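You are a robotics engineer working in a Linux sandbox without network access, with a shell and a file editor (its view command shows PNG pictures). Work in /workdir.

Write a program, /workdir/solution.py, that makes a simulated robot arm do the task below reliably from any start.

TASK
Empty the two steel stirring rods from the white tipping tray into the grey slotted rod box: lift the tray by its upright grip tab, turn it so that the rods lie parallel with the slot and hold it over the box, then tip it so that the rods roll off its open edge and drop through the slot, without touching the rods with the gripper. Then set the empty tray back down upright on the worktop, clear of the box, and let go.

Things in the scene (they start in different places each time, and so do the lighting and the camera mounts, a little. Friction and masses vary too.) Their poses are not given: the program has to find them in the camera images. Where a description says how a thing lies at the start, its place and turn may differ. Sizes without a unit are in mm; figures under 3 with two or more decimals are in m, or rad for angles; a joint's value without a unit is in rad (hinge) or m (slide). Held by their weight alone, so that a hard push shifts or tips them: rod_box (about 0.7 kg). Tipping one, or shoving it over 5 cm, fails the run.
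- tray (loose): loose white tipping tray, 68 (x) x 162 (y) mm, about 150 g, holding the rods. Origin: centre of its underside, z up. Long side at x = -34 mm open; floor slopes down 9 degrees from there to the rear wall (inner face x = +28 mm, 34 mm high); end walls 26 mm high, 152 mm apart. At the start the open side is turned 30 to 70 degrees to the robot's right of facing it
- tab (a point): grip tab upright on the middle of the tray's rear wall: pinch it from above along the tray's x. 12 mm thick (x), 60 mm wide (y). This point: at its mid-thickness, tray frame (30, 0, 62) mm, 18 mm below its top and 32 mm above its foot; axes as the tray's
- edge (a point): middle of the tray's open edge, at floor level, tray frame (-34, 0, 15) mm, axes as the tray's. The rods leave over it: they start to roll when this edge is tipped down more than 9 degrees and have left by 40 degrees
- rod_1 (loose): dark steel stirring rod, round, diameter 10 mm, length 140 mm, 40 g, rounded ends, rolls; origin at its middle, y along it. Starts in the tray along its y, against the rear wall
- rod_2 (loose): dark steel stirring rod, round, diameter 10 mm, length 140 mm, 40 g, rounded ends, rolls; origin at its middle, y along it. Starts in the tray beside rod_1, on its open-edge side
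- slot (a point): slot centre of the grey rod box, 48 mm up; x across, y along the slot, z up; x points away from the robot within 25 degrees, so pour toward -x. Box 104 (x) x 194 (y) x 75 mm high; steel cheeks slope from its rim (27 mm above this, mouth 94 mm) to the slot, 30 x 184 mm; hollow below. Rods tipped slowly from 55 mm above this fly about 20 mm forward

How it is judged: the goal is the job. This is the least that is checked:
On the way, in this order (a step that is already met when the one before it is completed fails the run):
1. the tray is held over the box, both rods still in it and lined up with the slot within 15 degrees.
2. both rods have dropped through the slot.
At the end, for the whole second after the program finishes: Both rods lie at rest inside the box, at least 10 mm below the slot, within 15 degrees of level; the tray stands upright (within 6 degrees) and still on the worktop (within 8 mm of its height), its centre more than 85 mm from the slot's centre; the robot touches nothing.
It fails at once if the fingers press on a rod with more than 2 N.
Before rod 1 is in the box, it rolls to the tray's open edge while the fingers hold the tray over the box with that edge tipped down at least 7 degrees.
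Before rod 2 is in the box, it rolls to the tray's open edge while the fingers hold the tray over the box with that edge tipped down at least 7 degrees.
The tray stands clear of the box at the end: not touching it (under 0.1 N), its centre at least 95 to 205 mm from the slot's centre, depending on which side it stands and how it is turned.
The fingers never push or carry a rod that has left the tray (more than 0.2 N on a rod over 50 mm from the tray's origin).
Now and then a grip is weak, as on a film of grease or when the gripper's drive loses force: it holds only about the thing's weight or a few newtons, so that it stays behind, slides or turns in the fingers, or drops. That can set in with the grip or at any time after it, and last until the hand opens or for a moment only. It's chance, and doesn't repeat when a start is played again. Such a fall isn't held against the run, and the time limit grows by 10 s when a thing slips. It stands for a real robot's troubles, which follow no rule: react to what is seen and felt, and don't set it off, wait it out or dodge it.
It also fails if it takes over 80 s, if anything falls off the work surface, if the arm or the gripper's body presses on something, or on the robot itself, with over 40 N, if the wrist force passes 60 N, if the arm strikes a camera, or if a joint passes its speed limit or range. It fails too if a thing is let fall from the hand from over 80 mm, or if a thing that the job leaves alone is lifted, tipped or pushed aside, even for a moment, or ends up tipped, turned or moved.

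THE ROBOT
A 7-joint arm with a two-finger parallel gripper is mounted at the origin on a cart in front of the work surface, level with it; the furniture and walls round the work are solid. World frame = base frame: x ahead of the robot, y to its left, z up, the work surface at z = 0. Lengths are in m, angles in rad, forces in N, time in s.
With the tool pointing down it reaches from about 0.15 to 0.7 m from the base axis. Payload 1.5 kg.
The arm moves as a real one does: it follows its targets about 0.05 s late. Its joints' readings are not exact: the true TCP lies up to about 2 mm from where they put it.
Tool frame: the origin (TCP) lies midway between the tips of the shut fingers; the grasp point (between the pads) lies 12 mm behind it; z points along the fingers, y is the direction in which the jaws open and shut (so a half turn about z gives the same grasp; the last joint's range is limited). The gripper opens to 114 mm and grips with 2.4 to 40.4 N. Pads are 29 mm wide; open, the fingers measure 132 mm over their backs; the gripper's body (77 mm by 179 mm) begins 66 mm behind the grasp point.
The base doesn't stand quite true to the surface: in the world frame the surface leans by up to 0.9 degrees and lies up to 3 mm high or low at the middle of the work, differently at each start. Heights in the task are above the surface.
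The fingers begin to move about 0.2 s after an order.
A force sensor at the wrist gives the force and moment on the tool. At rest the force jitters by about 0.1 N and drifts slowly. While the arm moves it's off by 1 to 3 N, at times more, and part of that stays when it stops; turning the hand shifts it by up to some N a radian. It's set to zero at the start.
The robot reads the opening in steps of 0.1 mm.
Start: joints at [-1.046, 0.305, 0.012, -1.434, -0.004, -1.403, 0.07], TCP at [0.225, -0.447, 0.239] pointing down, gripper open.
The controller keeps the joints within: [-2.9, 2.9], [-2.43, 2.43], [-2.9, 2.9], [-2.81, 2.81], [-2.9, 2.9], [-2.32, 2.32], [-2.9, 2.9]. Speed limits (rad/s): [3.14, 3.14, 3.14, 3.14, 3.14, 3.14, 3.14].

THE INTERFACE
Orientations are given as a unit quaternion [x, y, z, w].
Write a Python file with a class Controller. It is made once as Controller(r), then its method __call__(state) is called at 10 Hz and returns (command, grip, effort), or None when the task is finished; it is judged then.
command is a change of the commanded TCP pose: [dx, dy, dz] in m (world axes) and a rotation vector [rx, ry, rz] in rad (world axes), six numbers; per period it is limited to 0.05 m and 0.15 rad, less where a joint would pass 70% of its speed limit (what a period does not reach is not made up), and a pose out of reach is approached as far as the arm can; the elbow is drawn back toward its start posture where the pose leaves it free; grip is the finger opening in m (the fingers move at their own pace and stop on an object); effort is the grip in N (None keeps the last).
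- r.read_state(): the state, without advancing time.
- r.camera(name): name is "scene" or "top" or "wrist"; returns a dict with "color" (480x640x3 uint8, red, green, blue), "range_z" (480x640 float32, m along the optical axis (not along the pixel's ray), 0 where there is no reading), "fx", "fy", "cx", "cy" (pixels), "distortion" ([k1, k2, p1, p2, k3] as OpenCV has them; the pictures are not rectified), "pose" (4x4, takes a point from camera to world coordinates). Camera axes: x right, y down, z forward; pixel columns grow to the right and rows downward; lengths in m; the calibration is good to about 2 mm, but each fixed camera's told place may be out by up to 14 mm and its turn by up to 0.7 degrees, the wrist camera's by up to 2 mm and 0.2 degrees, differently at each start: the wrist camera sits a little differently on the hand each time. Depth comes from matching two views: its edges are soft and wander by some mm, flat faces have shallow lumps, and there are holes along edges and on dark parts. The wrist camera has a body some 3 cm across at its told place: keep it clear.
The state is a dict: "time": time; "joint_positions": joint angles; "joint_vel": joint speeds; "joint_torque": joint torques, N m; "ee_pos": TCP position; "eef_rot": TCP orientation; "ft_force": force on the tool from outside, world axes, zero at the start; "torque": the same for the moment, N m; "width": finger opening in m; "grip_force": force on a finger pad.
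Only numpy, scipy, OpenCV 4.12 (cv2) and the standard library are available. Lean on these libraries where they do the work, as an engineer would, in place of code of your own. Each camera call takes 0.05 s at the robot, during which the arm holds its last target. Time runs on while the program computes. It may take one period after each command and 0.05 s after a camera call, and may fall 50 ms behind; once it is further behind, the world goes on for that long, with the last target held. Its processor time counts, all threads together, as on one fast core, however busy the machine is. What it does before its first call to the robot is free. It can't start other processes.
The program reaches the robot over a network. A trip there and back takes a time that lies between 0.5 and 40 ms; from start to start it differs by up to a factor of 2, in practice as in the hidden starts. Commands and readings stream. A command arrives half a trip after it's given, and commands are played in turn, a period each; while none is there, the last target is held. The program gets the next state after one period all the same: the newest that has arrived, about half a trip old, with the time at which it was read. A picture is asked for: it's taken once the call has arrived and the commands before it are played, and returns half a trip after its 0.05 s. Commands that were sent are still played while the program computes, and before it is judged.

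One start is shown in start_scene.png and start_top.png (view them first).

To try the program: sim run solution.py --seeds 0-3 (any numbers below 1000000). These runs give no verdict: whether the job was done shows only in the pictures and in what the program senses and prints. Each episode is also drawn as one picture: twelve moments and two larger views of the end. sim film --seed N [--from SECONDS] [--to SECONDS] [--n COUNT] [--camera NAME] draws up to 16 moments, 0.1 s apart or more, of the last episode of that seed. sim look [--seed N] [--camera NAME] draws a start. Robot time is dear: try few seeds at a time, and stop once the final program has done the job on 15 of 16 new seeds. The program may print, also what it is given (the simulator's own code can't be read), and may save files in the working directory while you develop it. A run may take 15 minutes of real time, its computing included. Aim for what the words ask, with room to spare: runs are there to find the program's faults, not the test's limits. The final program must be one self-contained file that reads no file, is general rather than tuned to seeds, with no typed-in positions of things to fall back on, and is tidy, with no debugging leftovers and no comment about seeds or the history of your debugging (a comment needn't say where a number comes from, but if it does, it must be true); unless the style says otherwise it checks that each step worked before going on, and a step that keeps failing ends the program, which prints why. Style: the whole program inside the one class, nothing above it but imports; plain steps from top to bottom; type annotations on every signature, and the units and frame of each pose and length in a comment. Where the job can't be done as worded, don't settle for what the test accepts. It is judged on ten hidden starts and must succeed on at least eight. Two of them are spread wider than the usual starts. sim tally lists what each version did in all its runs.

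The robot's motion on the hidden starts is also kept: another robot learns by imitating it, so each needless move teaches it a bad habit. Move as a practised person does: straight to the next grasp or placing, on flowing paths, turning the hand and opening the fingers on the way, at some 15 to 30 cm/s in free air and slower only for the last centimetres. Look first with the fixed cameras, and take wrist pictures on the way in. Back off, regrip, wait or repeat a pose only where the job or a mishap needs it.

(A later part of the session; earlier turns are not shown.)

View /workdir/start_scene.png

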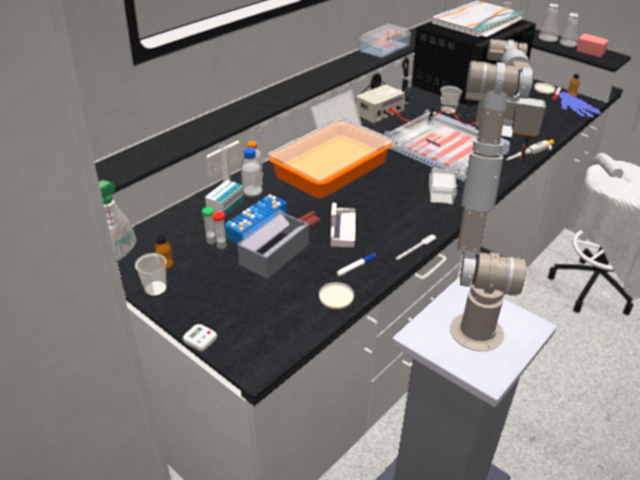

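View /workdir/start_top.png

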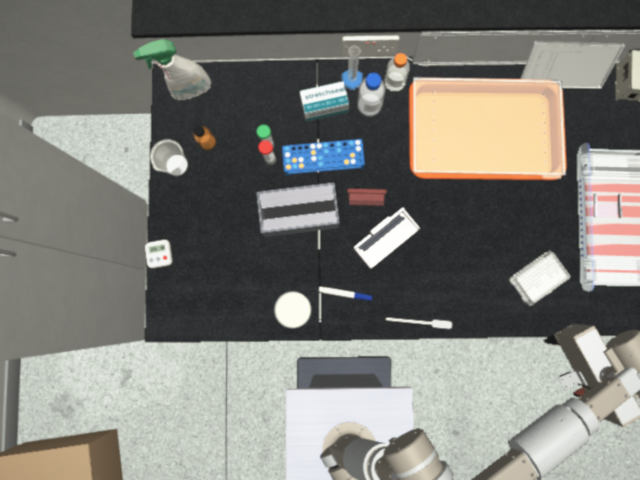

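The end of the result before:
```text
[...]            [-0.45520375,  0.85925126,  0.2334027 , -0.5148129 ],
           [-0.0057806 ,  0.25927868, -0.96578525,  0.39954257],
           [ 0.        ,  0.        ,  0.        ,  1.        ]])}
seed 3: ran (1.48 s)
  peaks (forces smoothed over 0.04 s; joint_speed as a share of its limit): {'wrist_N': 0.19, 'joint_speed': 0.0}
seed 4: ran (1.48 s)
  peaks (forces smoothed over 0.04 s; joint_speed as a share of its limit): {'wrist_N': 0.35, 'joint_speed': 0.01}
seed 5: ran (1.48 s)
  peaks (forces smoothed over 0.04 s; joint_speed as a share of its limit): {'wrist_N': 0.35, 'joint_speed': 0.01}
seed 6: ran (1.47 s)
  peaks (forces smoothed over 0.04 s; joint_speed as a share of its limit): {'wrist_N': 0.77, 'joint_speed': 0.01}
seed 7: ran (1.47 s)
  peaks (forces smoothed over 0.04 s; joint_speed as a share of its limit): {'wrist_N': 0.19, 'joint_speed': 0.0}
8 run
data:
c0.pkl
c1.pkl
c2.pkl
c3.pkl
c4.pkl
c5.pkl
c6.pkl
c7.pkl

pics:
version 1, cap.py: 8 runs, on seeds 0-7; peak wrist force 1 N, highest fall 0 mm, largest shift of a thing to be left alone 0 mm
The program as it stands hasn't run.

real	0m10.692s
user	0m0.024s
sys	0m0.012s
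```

```bash
cd /workdir; cat > v.py <<'E'
import pickle,numpy as np,cv2
D=[pickle.load(open(f'data/c{k}.pkl','rb')) for k in range(8)]
for n in('top','scene'):
    im=np.vstack([np.hstack([D[r*3+c][n]['color'] if r*3+c<8 else D[0]['wrist']['color'] for c in range(3)]) for r in range(3)])
    cv2.imwrite(f'{n}_all.png',im[...,::-1])
for d in D: print(d['top']['pose'][:3,3],d['scene']['pose'][:3,3],d['st']['ee_pos'],d['st']['eef_rot'])
E
python3 v.py
```

View /workdir/top_all.png

View /workdir/scene_all.png

```text
[0.34151374 0.03042862 1.40278463] [-0.47419325  1.0851349   1.13018987] [ 0.22750878 -0.44432695  0.23429697] [ 0.8526908  -0.52239972 -0.00178711 -0.00370723]
[0.3387663  0.03908168 1.39256118] [-0.47575627  1.10549735  1.11520863] [ 0.22784067 -0.44365162  0.23647073] [ 8.52620766e-01 -5.22520704e-01 -8.24293216e-05 -3.15237424e-03]
[0.36240795 0.05253603 1.37969966] [-0.4636932   1.08128569  1.13340797] [ 0.22798199 -0.44416212  0.2343384 ] [ 0.8530162  -0.52186828 -0.00157008 -0.00379454]
[0.36890568 0.05750631 1.36756595] [-0.43041987  1.11235349  1.12735573] [ 0.22689102 -0.44616546  0.23823559] [ 0.85187169 -0.52374236  0.00204352 -0.00209531]
[0.331746   0.03458891 1.39198559] [-0.45484746  1.10926764  1.13415102] [ 0.22791061 -0.44453416  0.23828324] [ 8.52830632e-01 -5.22182541e-01  3.15717253e-04 -2.28212187e-03]
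[0.36744388 0.05802094 1.36320268] [-0.44381333  1.1224196   1.15380046] [ 0.22625747 -0.44477071  0.23648318] [ 8.51678752e-01 -5.24055971e-01  2.97357653e-04 -2.92485285e-03]
[0.34105366 0.045769   1.36419015] [-0.48718848  1.09030382  1.12241407] [ 0.22876157 -0.44525601  0.23823585] [ 0.85264555 -0.52248188  0.00204485 -0.00201481]
[0.35065492 0.03295833 1.39976108] [-0.43216493  1.12295681  1.16187104] [ 0.22631918 -0.44485276  0.23435382] [ 0.85165172 -0.52409035 -0.00174678 -0.00394956]
```

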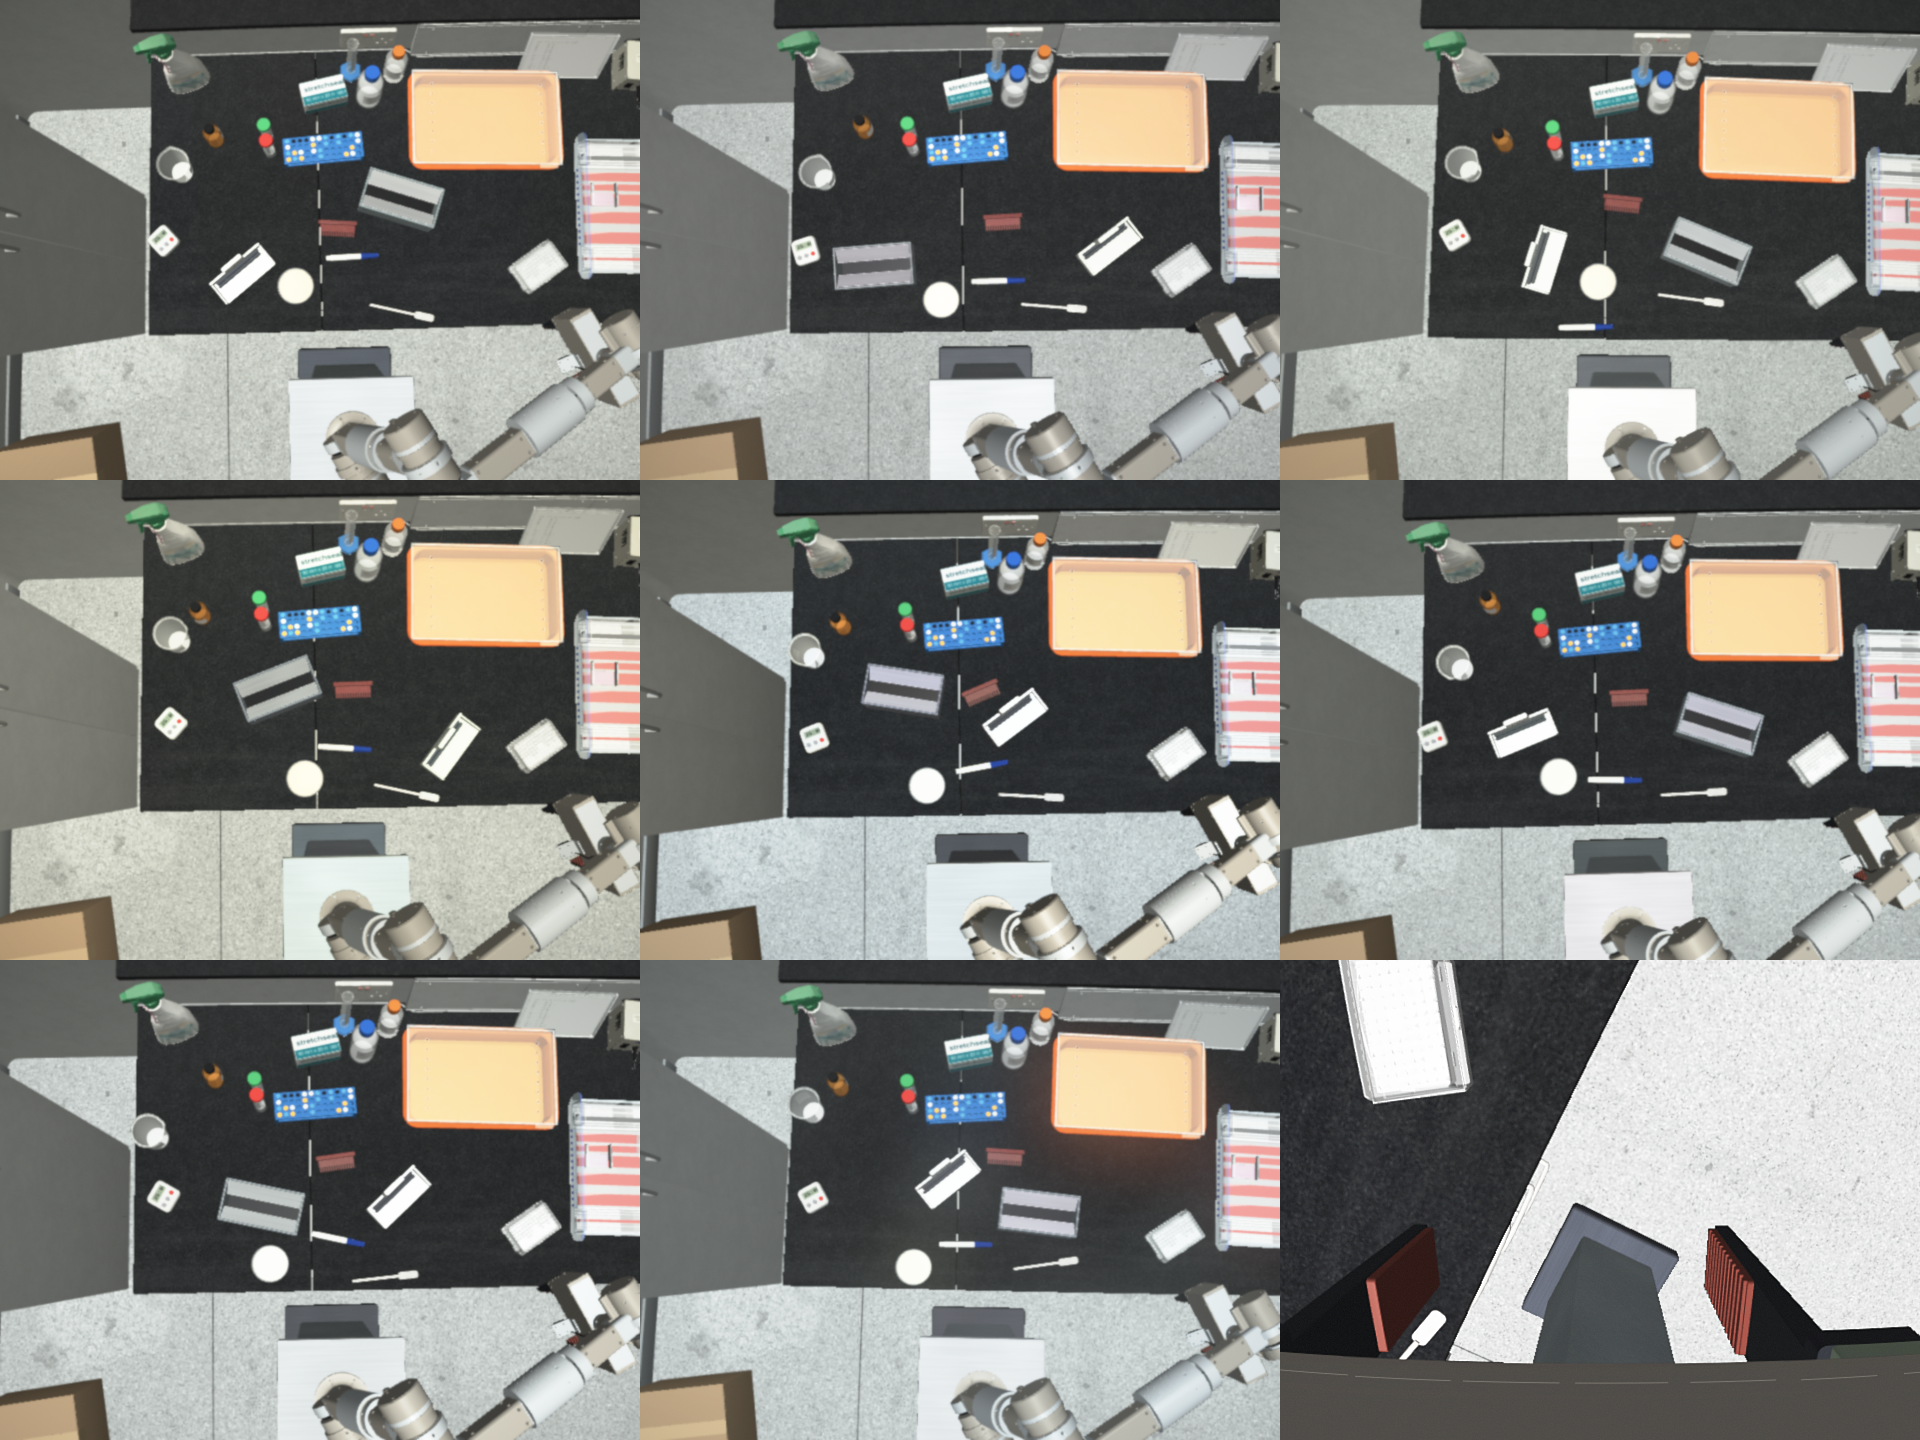

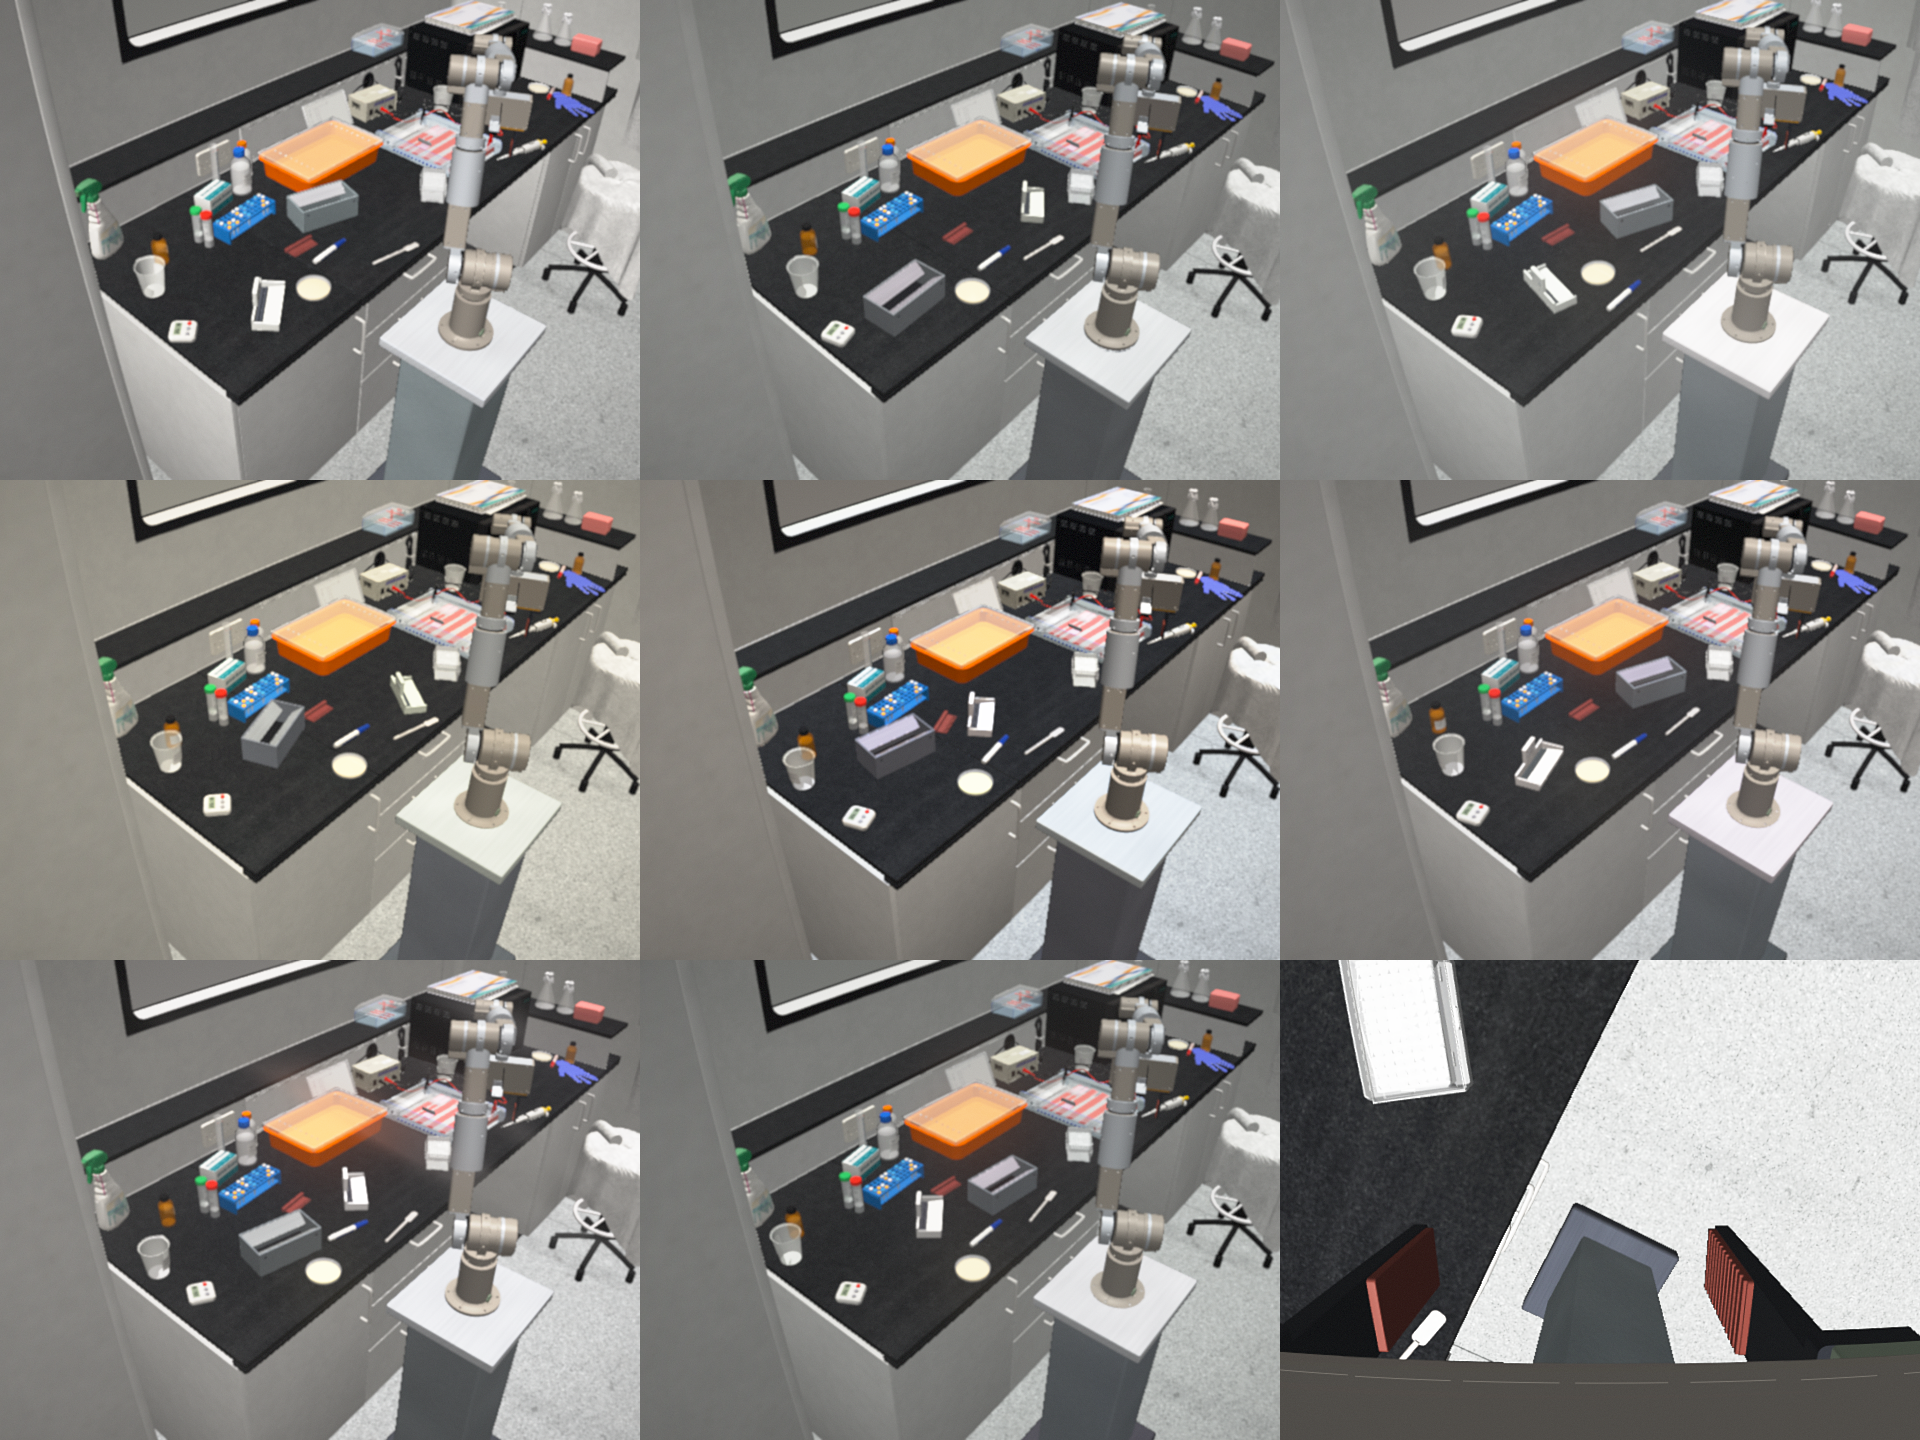

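```bash
cd /workdir; cat > lib.py <<'E'
import pickle,numpy as np,cv2
from scipy.spatial.transform import Rotation as R
def cloud(c):
    K=np.array([[c['fx'],0,c['cx']],[0,c['fy'],c['cy']],[0,0,1]])
    u,v=np.meshgrid(np.arange(640.),np.arange(480.))
    n=cv2.undistortPoints(np.stack([u,v],-1).reshape(-1,1,2),K,c['distortion']).reshape(480,640,2)
    z=c['range_z']
    p=np.dstack([n*z[...,None],z])
    return p@c['pose'][:3,:3].T+c['pose'][:3,3], z>0
E
cat > v.py <<'E'
from lib import *
D=[pickle.load(open(f'data/c{k}.pkl','rb')) for k in range(8)]
rows=[]
for k in (0,2,4):
    c=D[k]['top'];P,ok=cloud(c)
    h=cv2.applyColorMap(np.clip((P[...,2]+0.02)/0.12*255,0,255).astype(np.uint8),cv2.COLORMAP_TURBO);h[~ok]=0
    im=np.hstack([c['color'][130:340,160:520,::-1],h[130:340,160:520]])
    rows.append(cv2.resize(im,None,fx=2.6,fy=2.6,interpolation=cv2.INTER_NEAREST))
cv2.imwrite('a.png',np.vstack(rows))
c=D[0]['wrist'];P,ok=cloud(c)
h=cv2.applyColorMap(np.clip((P[...,2]+0.02)/0.12*255,0,255).astype(np.uint8),cv2.COLORMAP_TURBO);h[~ok]=0
h2=cv2.applyColorMap(np.clip((c['range_z'])/0.5*255,0,255).astype(np.uint8),cv2.COLORMAP_TURBO);h2[~ok]=0
cv2.imwrite('b.png',np.hstack([c['color'][...,::-1],h,h2]))
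for d in D:
    st=d['st'];T=np.eye(4);T[:3,:3]=R.from_quat(st['eef_rot']).as_matrix();T[:3,3]=st['ee_pos']
    X=np.linalg.inv(T)@d['wrist']['pose'];print(X[:3,3].round(4),R.from_matrix(X[:3,:3]).as_rotvec(degrees=True).round(2))
print(X.round(3),T.round(3))
E
python3 v.py
```

View /workdir/a.png

View /workdir/b.png

```text
[ 0.0709  0.0131 -0.1658] [-11.43 -11.54  89.39]
[ 0.0709  0.0137 -0.1659] [-11.47 -11.49  89.45]
[ 0.0709  0.0138 -0.1658] [-11.48 -11.51  89.46]
[ 0.0709  0.0141 -0.1659] [-11.49 -11.48  89.48]
[ 0.0709  0.0138 -0.1659] [-11.48 -11.49  89.45]
[ 0.0709  0.0139 -0.1659] [-11.46 -11.51  89.47]
[ 0.0709  0.0136 -0.1659] [-11.45 -11.51  89.45]
[ 0.0709  0.014  -0.1657] [-11.47 -11.52  89.49]
[[-0.    -0.968 -0.253  0.071]
 [ 1.    -0.    -0.001  0.014]
 [ 0.001 -0.253  0.968 -0.166]
 [ 0.     0.     0.     1.   ]] [[ 0.451 -0.893  0.001  0.226]
 [-0.893 -0.451  0.009 -0.445]
 [-0.007 -0.005 -1.     0.234]
 [ 0.     0.     0.     1.   ]]
```

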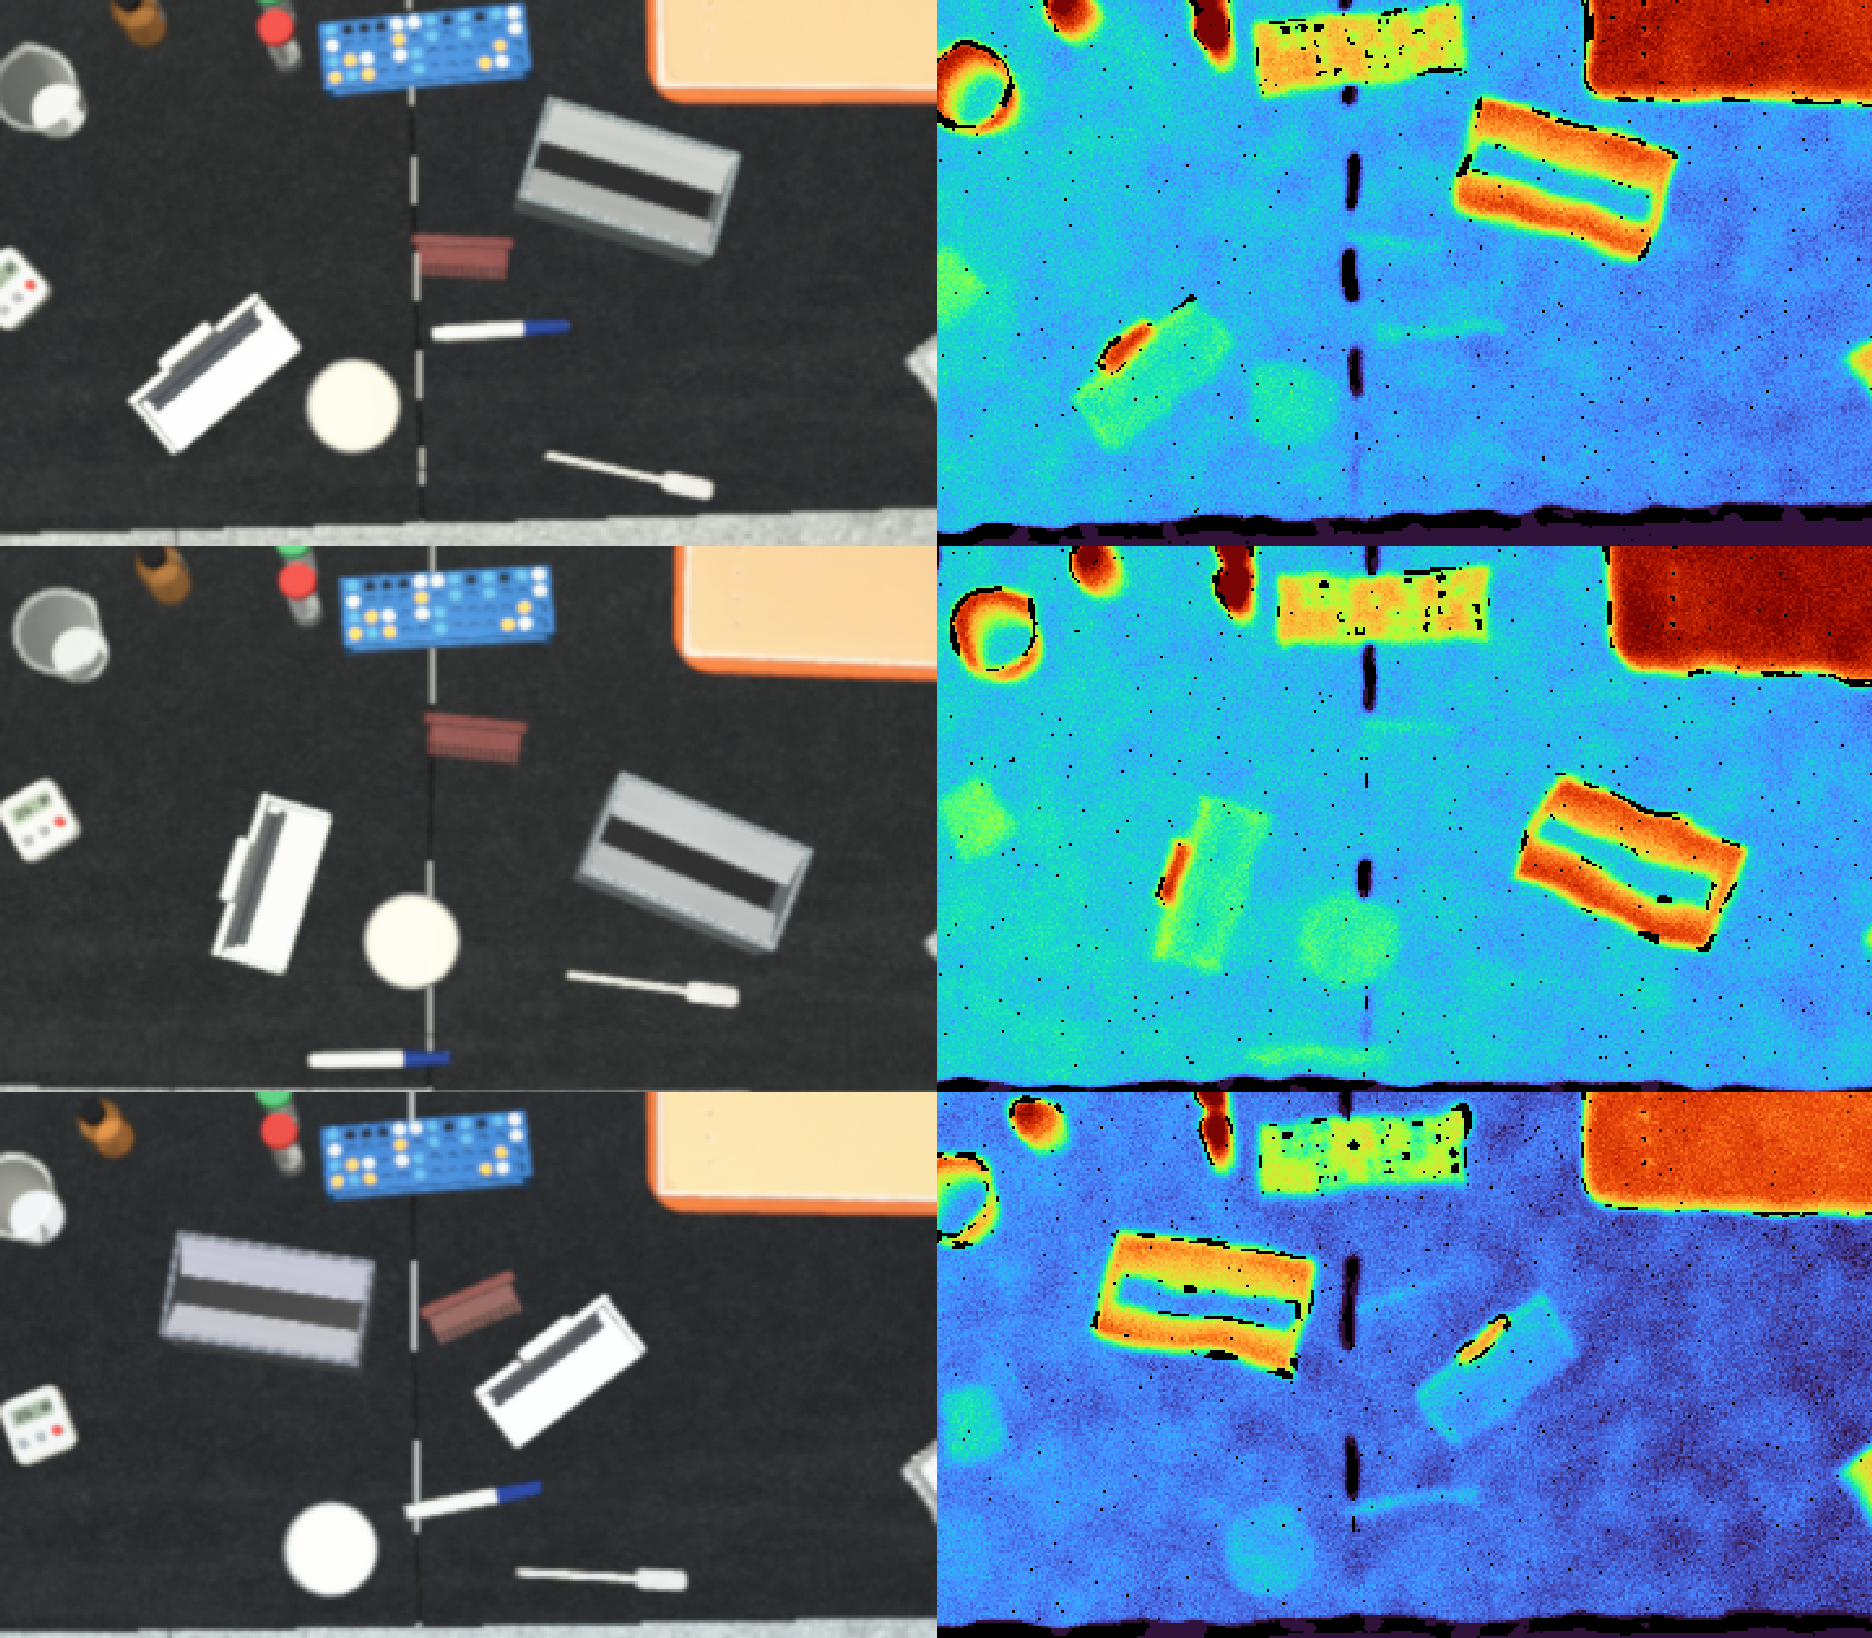

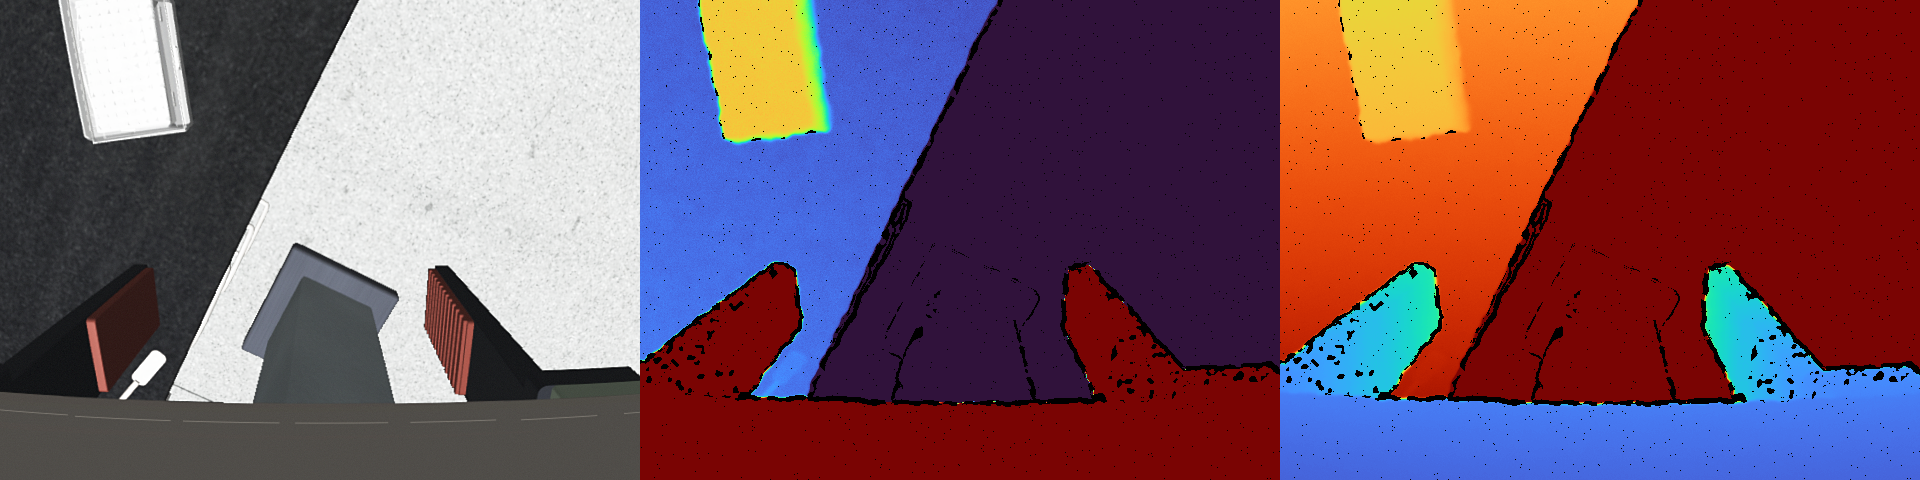

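```bash
cd /workdir; cat > det.py <<'E'
from lib import *
import time
from scipy import ndimage
CELL=0.004;X0,Y0=0.15,-0.6;NX,NY=180,300
def plane(P):
    m=(np.abs(P[:,2])<0.04)
    Q=P[m][::7];A=np.c_[Q[:,:2],np.ones(len(Q))]
    c=np.array([0,0,np.median(Q[:,2])])
    for t in (0.02,0.01,0.006,0.005,0.005):
        k=np.abs(A@c-Q[:,2])<t;c=np.linalg.lstsq(A[k],Q[k,2],rcond=None)[0]
    return c
def hmap(c):
    P,ok=cloud(c);col=c['color'].min(2)[ok]/255.;P=P[ok]
    ij=np.floor((P[:,:2]-[X0,Y0])/CELL).astype(int);k=(ij>=0).all(1)&(ij<[NX,NY]).all(1)
    P,ij,col=P[k],ij[k],col[k];pl=plane(P);h=np.clip(P[:,2]-P[:,:2]@pl[:2]-pl[2],0,None)
    f=ij[:,0]*NY+ij[:,1];n=np.bincount(f,minlength=NX*NY).reshape(NX,NY)
    H=np.bincount(f,h,NX*NY).reshape(NX,NY)/np.maximum(n,1);W=np.bincount(f,col,NX*NY).reshape(NX,NY)/np.maximum(n,1)
    return H.astype(np.float32),W.astype(np.float32),n>0,pl
def tray(x,y):
    ins=(abs(x)<.034)&(abs(y)<.081)
    h=np.where(ins,.015,0.);h[ins&((x>.028)|(abs(y)>.076))]=.025;h[(abs(x-.03)<.007)&(abs(y)<.03)]=.07
    w=np.where(ins,.95,.15);w[(abs(x-.018)<.01)&(abs(y)<.07)]=.5
    return h,w,(abs(x)<.046)&(abs(y)<.093)
def box(x,y):
    ins=(abs(x)<.052)&(abs(y)<.097)
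    h=np.where(ins,np.interp(abs(x),[.013,.017,.047],[.01,.048,.075]),0.);h[ins&(abs(y)>.092)]=.06
    w=np.where(ins,.7,.15);w[(abs(x)<.015)]=.2
    return h,w,(abs(x)<.064)&(abs(y)<.109)
def match(H,W,V,shape,yaws,ww):
    g=np.arange(-32,33)*CELL;gx,gy=np.meshgrid(g,g,indexing='ij');best=[]
    V=V.astype(np.float32);H=np.minimum(H,.1);W=W*ww
    E=V*(H*H+W*W);F=lambda a,k:cv2.filter2D(a,-1,k.astype(np.float32),borderType=cv2.BORDER_CONSTANT)
    S=[]
    for a in yaws:
        h,w,m=shape(gx*np.cos(a)+gy*np.sin(a),-gx*np.sin(a)+gy*np.cos(a));w=w*ww
        n=F(V,m);s=(F(E,m)-2*F(V*H,m*h)-2*F(V*W,m*w)+F(V,m*(h*h+w*w)))/np.maximum(n,1)
        s[n<0.6*m.sum()]=1;S.append(s)
    S=np.array(S);out=[]
    for _ in range(2):
        a,i,j=np.unravel_index(S.argmin(),S.shape);out.append(np.round([X0+(i+.5)*CELL,Y0+(j+.5)*CELL,np.degrees(yaws[a]),np.sqrt(S[a,i,j])*1000],3))
        S[:,max(0,i-15):i+15,max(0,j-15):j+15]=1
    return out
if __name__=='__main__':
  np.set_printoptions(suppress=True)
  for k in range(8):
    d=pickle.load(open(f'data/c{k}.pkl','rb'));t=time.time();H,W,V,pl=hmap(d['top']);t1=time.time()
    a=match(H,W,V,tray,np.radians(np.arange(0,360,8)),.04);b=match(H,W,V,box,np.radians(np.arange(-88,90,8)),.02)
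    print(k,pl.round(4),a,b,round(t1-t,2),round(time.time()-t1,2))
E
python3 det.py
```

```text
0 [0.006  0.014  0.0033] [array([ 0.436,  0.274, 40.   , 12.806]), array([ 0.22 ,  0.054,  0.   , 17.892])] [array([  0.612,  -0.138, -16.   ,  17.229]), array([  0.628,  -0.078, -16.   ,  30.598])] 0.08 1.15
1 [ 0.0107 -0.004  -0.0043] [array([ 0.484, -0.326, 40.   , 12.29 ]), array([ 0.208,  0.054,  0.   , 17.767])] [array([ 0.44 ,  0.282,  0.   , 18.468]), array([ 0.436,  0.342,  0.   , 27.761])] 0.06 1.13
2 [-0.0044  0.0098  0.013 ] [array([ 0.48 ,  0.222, 72.   , 12.561]), array([ 0.208,  0.13 ,  0.   , 18.313])] [array([  0.492,  -0.182, -24.   ,  17.063]), array([  0.52 ,  -0.122, -24.   ,  31.036])] 0.06 1.1
3 [-0.0142  0.0076  0.004 ] [array([ 0.412, -0.258, 48.   , 14.254]), array([  0.296,   0.114, 264.   ,  22.444])] [array([ 0.56 ,  0.178, 24.   , 18.413]), array([ 0.544,  0.238, 16.   , 30.726])] 0.06 1.11
4 [ 0.0005  0.0132 -0.0044] [array([ 0.52 , -0.078, 40.   , 13.441]), array([ 0.22 ,  0.01 , 16.   , 18.655])] [array([ 0.596,  0.21 , -8.   , 18.216]), array([ 0.604,  0.27 , -8.   , 29.235])] 0.06 1.12
5 [-0.0136 -0.0001 -0.0007] [array([ 0.5  ,  0.262, 24.   , 14.14 ]), array([  0.516,   0.51 , 128.   ,  20.63 ])] [array([  0.5  ,  -0.23 , -24.   ,  18.535]), array([  0.48 ,  -0.294, -16.   ,  29.882])] 0.06 1.13
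6 [ 0.0156  0.0106 -0.0098] [array([ 0.504, -0.158, 40.   , 12.75 ]), array([  0.208,   0.114, 352.   ,  18.789])] [array([  0.48 ,   0.186, -16.   ,  18.618]), array([  0.496,   0.246, -16.   ,  28.808])] 0.06 1.16
7 [-0.007  -0.0049  0.0081] [array([ 0.552,  0.094, 40.   , 12.523]), array([  0.284,   0.186, 216.   ,  19.418])] [array([ 0.472, -0.138, -8.   , 17.494]), array([ 0.464, -0.202, -8.   , 29.978])] 0.06 1.15
```

```bash
cd /workdir; cat > solution.py <<'E'
from typing import Any, Callable, Generator, Optional

import cv2
import numpy as np
from scipy.spatial.transform import Rotation, Slerp


class Controller:
    Order = tuple[np.ndarray, float, float]
    Steps = Generator[Order, None, Any]

    PERIOD = 0.1
    CELL = 0.005
    MAP_CORNER = np.array([0.2, -0.55])
    MAP_SHAPE = (120, 220)
    GRASP = np.array([[0, -1, 0, 0.030], [-1, 0, 0, 0], [0, 0, -1, 0.047], [0, 0, 0, 1.0]])
    EDGE = np.array([-0.034, 0.0, 0.015])

    def __init__(self, r: Any) -> None:
        self.r = r
        self.state = {}
        self.target = np.eye(4)
        self.speed = 0.0
        self.opening = 0.05
        self.effort = 30.0
        self.rays = {}
        self.tray_faces = np.concatenate([
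            self._face((-0.003, 0, 0.0101), (0.031, 0, -0.0049), (0, 0.076, 0)),
            self._face((-0.034, 0, 0.0075), (0, 0, 0.0075), (0, 0.076, 0)),
            self._block((0.028, -0.081, 0.0), (0.034, 0.081, 0.034)),
            self._block((-0.034, 0.076, 0.0), (0.028, 0.081, 0.026)),
            self._block((-0.034, -0.081, 0.0), (0.028, -0.076, 0.026)),
            self._block((0.024, -0.030, 0.030), (0.036, 0.030, 0.080))])
        self.box_faces = np.concatenate([
            self._face((0.031, 0, 0.0615), (0.016, 0, 0.0135), (0, 0.092, 0)),
            self._face((-0.031, 0, 0.0615), (0.016, 0, -0.0135), (0, 0.092, 0)),
            self._block((0.047, -0.097, 0.0), (0.052, 0.097, 0.075)),
            self._block((-0.052, -0.097, 0.0), (-0.047, 0.097, 0.075)),
            self._block((-0.047, 0.092, 0.0), (0.047, 0.097, 0.075)),
            self._block((-0.047, -0.097, 0.0), (0.047, -0.092, 0.075))])
        self.script = self._job()

    def __call__(self, state: dict) -> Optional[Order]:
        self.state = state
        return next(self.script, None)

    def _job(self) -> Steps:
        self.target = self._tcp()
        tray, box = self._survey()
        print(tray[:3, 3], box[:3, 3])
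        grasp = tray @ self.GRASP
        hover = self._shifted(grasp, (0, 0, 0.10))
        yield from self._glide([self._shifted(grasp, (0, 0, 0.19))[:3, 3]], hover, 0.3, end_speed=0.1)
        pts, col, eye = self._look("wrist")
        tray, _ = self._fit(self.tray_faces, pts[(col > 0.6) & (pts[:, 2] > 0.006)], eye, tray, True, 0.03)
        print(tray[:3, 3])
        grasp = tray @ self.GRASP
        yield from self._glide([self._shifted(grasp, (0, 0, 0.05))[:3, 3]], grasp, 0.2)
        self.opening = 0.0
        for _ in range(10):
            yield self._order(self.target)
        self._look("wrist")
        pour = lambda a: self._pour_pose(box, a) @ self.GRASP
        up = grasp[:3, 3].copy(); up[2] = pour(0)[2, 3] + 0.01
        yield from self._glide([up], pour(0), 0.25, accel=0.6, turn_from=0.05)
        self._look("wrist"); self._look("top"); self._look("scene")
        for a in np.radians(np.r_[1, 3, 5.5, 8:30:1.5, 31:41:2, 40, 40]):
            yield self._order(pour(a))
        self._look("wrist")
        for a in np.radians(np.linspace(40, 0, 10)):
            yield self._order(pour(a))
        yield from self._glide([up], grasp, 0.25)
        yield self._order(self.target)
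        yield self._order(self.target)
        self.opening = 0.05
        for _ in range(6):
            yield self._order(self.target)
        yield from self._glide([], self._shifted(grasp, (0, 0, 0.08)), 0.2)
        self._look("wrist"); self._look("top")

    def _pour_pose(self, box: np.ndarray, tip: float) -> np.ndarray:
        pose = np.eye(4)
        pose[:3, :3] = Rotation.from_rotvec([0, -tip, 0]).as_matrix()
        pose[:3, 3] = np.array([0.022, 0, 0.048 + 0.057]) - pose[:3, :3] @ self.EDGE
        return box @ pose

    def _tcp(self) -> np.ndarray:
        pose = np.eye(4)
        pose[:3, :3] = Rotation.from_quat(self.state["eef_rot"]).as_matrix()
        pose[:3, 3] = self.state["ee_pos"]
        return pose

    @staticmethod
    def _shifted(pose: np.ndarray, by: Any) -> np.ndarray:
        out = pose.copy()
        out[:3, 3] += by
        return out

    def _order(self, pose: np.ndarray) -> Order:
        move = pose[:3, 3] - self.target[:3, 3]
        turn = Rotation.from_matrix(pose[:3, :3] @ self.target[:3, :3].T).as_rotvec()
        self.target = pose
        self.speed = float(np.linalg.norm(move)) / self.PERIOD
        return np.r_[move, turn], self.opening, self.effort

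    def _glide(self, vias, goal, speed, end_speed=0.0, accel=0.7, turn_from=0.0) -> Steps:
        corners = np.array([self.target[:3, 3], *vias, goal[:3, 3]])
        path = [corners[:1]]
        u = np.linspace(0, 1, 20)[:, None]
        for a, b, c in zip(corners, corners[1:], corners[2:]):
            enter = b + (a - b) * min(0.8, 0.07 / np.linalg.norm(a - b))
            leave = b + (c - b) * min(0.8, 0.07 / np.linalg.norm(c - b))
            path.append((1 - u) ** 2 * enter + 2 * u * (1 - u) * b + u ** 2 * leave)
        path = np.vstack(path + [corners[-1:]])
        run = np.r_[0, np.cumsum(np.linalg.norm(np.diff(path, axis=0), axis=1))]
        s = np.linspace(0, run[-1], 200)
        v = np.minimum(speed, np.sqrt(np.minimum(self.speed ** 2 + 2 * accel * s, end_speed ** 2 + accel * (s[-1] - s))))
        t = np.r_[0, np.cumsum(2 * np.diff(s) / (v[1:] + v[:-1]))]
        n = int(np.ceil(t[-1] / self.PERIOD))
        slerp = Slerp([0, 1], Rotation.from_matrix([self.target[:3, :3], goal[:3, :3]]))
        for at in np.interp(np.arange(1, n + 1) / n * t[-1], t, s):
            w = np.clip((at - turn_from) / (s[-1] - turn_from), 0, 1)
            pose = np.eye(4)
            pose[:3, :3] = slerp(w * w * (3 - 2 * w)).as_matrix()
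            pose[:3, 3] = [np.interp(at, run, path[:, k]) for k in range(3)]
            yield self._order(pose)

    def _look(self, name: str):
        shot = self.r.camera(name)
        stride = 1 if name == "top" else 3
        if name not in self.rays:
            k = np.array([[shot["fx"], 0, shot["cx"]], [0, shot["fy"], shot["cy"]], [0, 0, 1]])
            pixels = np.dstack(np.meshgrid(np.arange(0., 640, stride), np.arange(0., 480, stride)))
            flat = cv2.undistortPoints(pixels.reshape(-1, 1, 2), k, np.asarray(shot["distortion"]))
            self.rays[name] = np.c_[flat[:, 0], np.ones(len(flat))]
        depth = shot["range_z"][::stride, ::stride].ravel()
        seen = depth > 0
        pose = np.asarray(shot["pose"])
        points = (self.rays[name][seen] * depth[seen, None]) @ pose[:3, :3].T + pose[:3, 3]
        return points, shot["color"][::stride, ::stride, 1].ravel()[seen] / 255.0, pose[:3, 3]

    def _survey(self):
        pts, col, eye = self._look("top")
        ij = np.floor((pts[:, :2] - self.MAP_CORNER) / self.CELL).astype(int)
        keep = (ij >= 0).all(1) & (ij < self.MAP_SHAPE).all(1) & (pts[:, 2] > -0.04)
        pts, col, ij = pts[keep], col[keep], ij[keep]
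        low = pts[pts[:, 2] < 0.04][::7]
        a = np.c_[low[:, :2], np.ones(len(low))]
        plane = np.array([0, 0, np.median(low[:, 2])])
        for gate in (0.02, 0.01, 0.006, 0.005, 0.005):
            k = np.abs(a @ plane - low[:, 2]) < gate
            plane = np.linalg.lstsq(a[k], low[k, 2], rcond=None)[0]
        pts[:, 2] -= pts[:, :2] @ plane[:2] + plane[2]
        cell = np.ravel_multi_index(ij.T, self.MAP_SHAPE)
        total = lambda w: np.bincount(cell, w, np.prod(self.MAP_SHAPE)).reshape(self.MAP_SHAPE).astype(np.float32)
        n = total(None)
        H, W, V = np.clip(total(pts[:, 2]) / np.maximum(n, 1), 0, .1), total(col) / np.maximum(n, 1), np.float32(n > 0)
        def tray(x,y):
            ins=(abs(x)<.034)&(abs(y)<.081); tab=(abs(x-.03)<.007)&(abs(y)<.03)
            h=np.where(ins,.015,0.);h[ins&((x>.028)|(abs(y)>.076))]=.025;h[tab]=.07
            w=np.where(ins,.95,.15);w[(abs(x-.018)<.01)&(abs(y)<.07)]=.5
            return h,w,((abs(x)<.046)&(abs(y)<.093))*(1.+2*tab)
        def box(x,y):
            ins=(abs(x)<.052)&(abs(y)<.097)
            h=np.where(ins,np.interp(abs(x),[.013,.017,.047],[.01,.048,.075]),0.);h[ins&(abs(y)>.092)]=.06
            w=np.where(ins,.7,.15);w[(abs(x)<.015)]=.2
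            return h,w,1.*((abs(x)<.064)&(abs(y)<.109))
        out = []
        for shape, yaws, ww, faces in ((tray, range(0, 100, 10), .04, self.tray_faces), (box, range(-40, 41, 10), .02, self.box_faces)):
            g=np.arange(-25,26)*self.CELL;gx,gy=np.meshgrid(g,g,indexing='ij');Ww=W*ww
            F=lambda a,k:cv2.filter2D(a,-1,k.astype(np.float32),borderType=cv2.BORDER_CONSTANT)
            S=[]
            for a in np.radians(yaws):
                h,w,m=shape(gx*np.cos(a)+gy*np.sin(a),-gx*np.sin(a)+gy*np.cos(a));w=w*ww
                n=F(V,m);s=(F(V*(H*H+Ww*Ww),m)-2*F(V*H,m*h)-2*F(V*Ww,m*w)+F(V,m*(h*h+w*w)))/np.maximum(n,1)
                s[n<0.6*m.sum()]=1;S.append(s)
            S=np.array(S);a,i,j=np.unravel_index(S.argmin(),S.shape)
            pose=np.eye(4);pose[:3,:3]=Rotation.from_euler('z',yaws[a],degrees=True).as_matrix();pose[:2,3]=self.MAP_CORNER+(np.array([i,j])+.5)*self.CELL
            out.append(self._fit(faces, pts[(col>.4)&(pts[:,2]>.006)], eye, pose, True, .015)[0])
        return out

    @staticmethod
    def _face(centre, u, v):
        return np.array([[centre, u, v]], float)

    def _block(self, low, high):
        c, (x, y, z) = (np.array(high) + low) / 2, np.diag(np.array(high) - low) / 2
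        return np.array([[c + z, x, y], [c + x, y, z], [c - x, z, y], [c + y, z, x], [c - y, x, z]])

    def _fit(self, faces, points, eye, pose, upright, gate):
        half = np.linalg.norm(faces[:, 1:], axis=2)
        axes = faces[:, 1:] / half[..., None]
        axes = np.concatenate([axes, np.cross(axes[:, 0], axes[:, 1])[:, None]], 1)
        front = ((( eye - pose[:3, 3]) @ pose[:3, :3] - faces[:, 0]) * axes[:, 2]).sum(1) > 0
        centre, axes, half = faces[front, 0], axes[front], np.c_[half[front], np.zeros(front.sum())]
        q = (points - pose[:3, 3]) @ pose[:3, :3]
        points = points[(np.abs(q[:, :2]) < np.abs(faces[:, 0, :2]).max(0) + gate).all(1)]
        points = points[::len(points) // 1500 + 1]
        free = [0, 1, 2, 5] if upright else list(range(6))
        for g in np.geomspace(gate, 0.004, 20):
            q = (points - pose[:3, 3]) @ pose[:3, :3]
            local = (q[None] - centre[:, None]) @ axes.transpose(0, 2, 1)
            off = local - np.clip(local, -half[:, None], half[:, None])
            d2 = (off ** 2).sum(2)
            f = d2.argmin(0); i = np.arange(len(q))
            d = np.sqrt(d2[f, i]) + 1e-9
            n = np.einsum('nk,nkj->nj', off[f, i], axes[f]) / d[:, None]
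            w = 1 / (1 + (d / (g / 2)) ** 2) ** 2
            J = np.c_[n, np.cross(q, n) / 0.05][:, free]
            x = np.zeros(6)
            x[free] = np.linalg.solve(J.T @ (J * w[:, None]) + 0.5 * np.eye(len(free)), J.T @ (w * d))
            step = np.eye(4); step[:3, :3] = Rotation.from_rotvec(x[3:] / 0.05).as_matrix(); step[:3, 3] = x[:3]
            pose = pose @ step
        return pose, float((d < 0.003).mean())
E
cat > wrap.txt <<'E'

import pickle as _pk, os as _os, time as _tm
_Base = Controller
class _R:
    def __init__(s, r, o): s.r=r; s.o=o
    def read_state(s): return s.r.read_state()
    def camera(s, n):
        c=s.r.camera(n); s.o._shots.append((n, s.o.state.get('time'), c, s.r.read_state())); return c
class Controller(_Base):
    def __init__(s, r):
        s._shots=[]; s._log=[]
        super().__init__(_R(r,s))
    def __call__(s, st):
        t=_tm.process_time()
        try:
            out=super().__call__(st)
            out=s._hack(st,out)
        except Exception:
            import traceback; traceback.print_exc(); out=None
        s._log.append((st,s.target.copy(),out,_tm.process_time()-t))
        if out is None:
            s.r.camera('top')
            n='data/r_%d.pkl'%int(abs(s._shots[0][2]['fx'])*1e4%1e6)
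            _pk.dump((s._log,s._shots),open(n,'wb')); print('log',n,'t=%.1f'%st['time'])
        return out
    def _hack(s,st,out): return out
E
cat solution.py wrap.txt > dev.py; time sim run dev.py --seeds 0-1; ls pics data
```

```text
seed 0: ran (17.86 s, 0.24 s of it while the program computed)
  peaks (forces smoothed over 0.04 s; joint_speed as a share of its limit): {'wrist_N': 5.95, 'joint_speed': 0.4}
  printed:
    [ 4.79150990e-01  2.22110325e-01 -8.31682952e-05] [ 0.49232893 -0.18205291 -0.00135047]
    [0.46625018 0.2230929  0.00579539]
    log data/r_381024.pkl t=16.4
seed 1: ran (16.64 s, 0.23 s of it while the program computed)
  peaks (forces smoothed over 0.04 s; joint_speed as a share of its limit): {'wrist_N': 5.11, 'joint_speed': 0.41}
  printed:
    [ 0.41254001 -0.25694366 -0.00058319] [ 0.56044475  0.17548754 -0.00094711]
    [ 0.42235954 -0.26737533  0.00097677]
    log data/r_381024.pkl t=15.2
seed 0 drawn, picture: /workdir/pics/film_10_0.png
seed 1 drawn, picture: /workdir/pics/film_10_1.png
2 run
data:
c0.pkl
c1.pkl
c2.pkl
c3.pkl
c4.pkl
c5.pkl
c6.pkl
c7.pkl
r_381024.pkl

pics:
film_10_0.png
film_10_1.png

real	0m23.798s
user	0m0.016s
sys	0m0.016s
```

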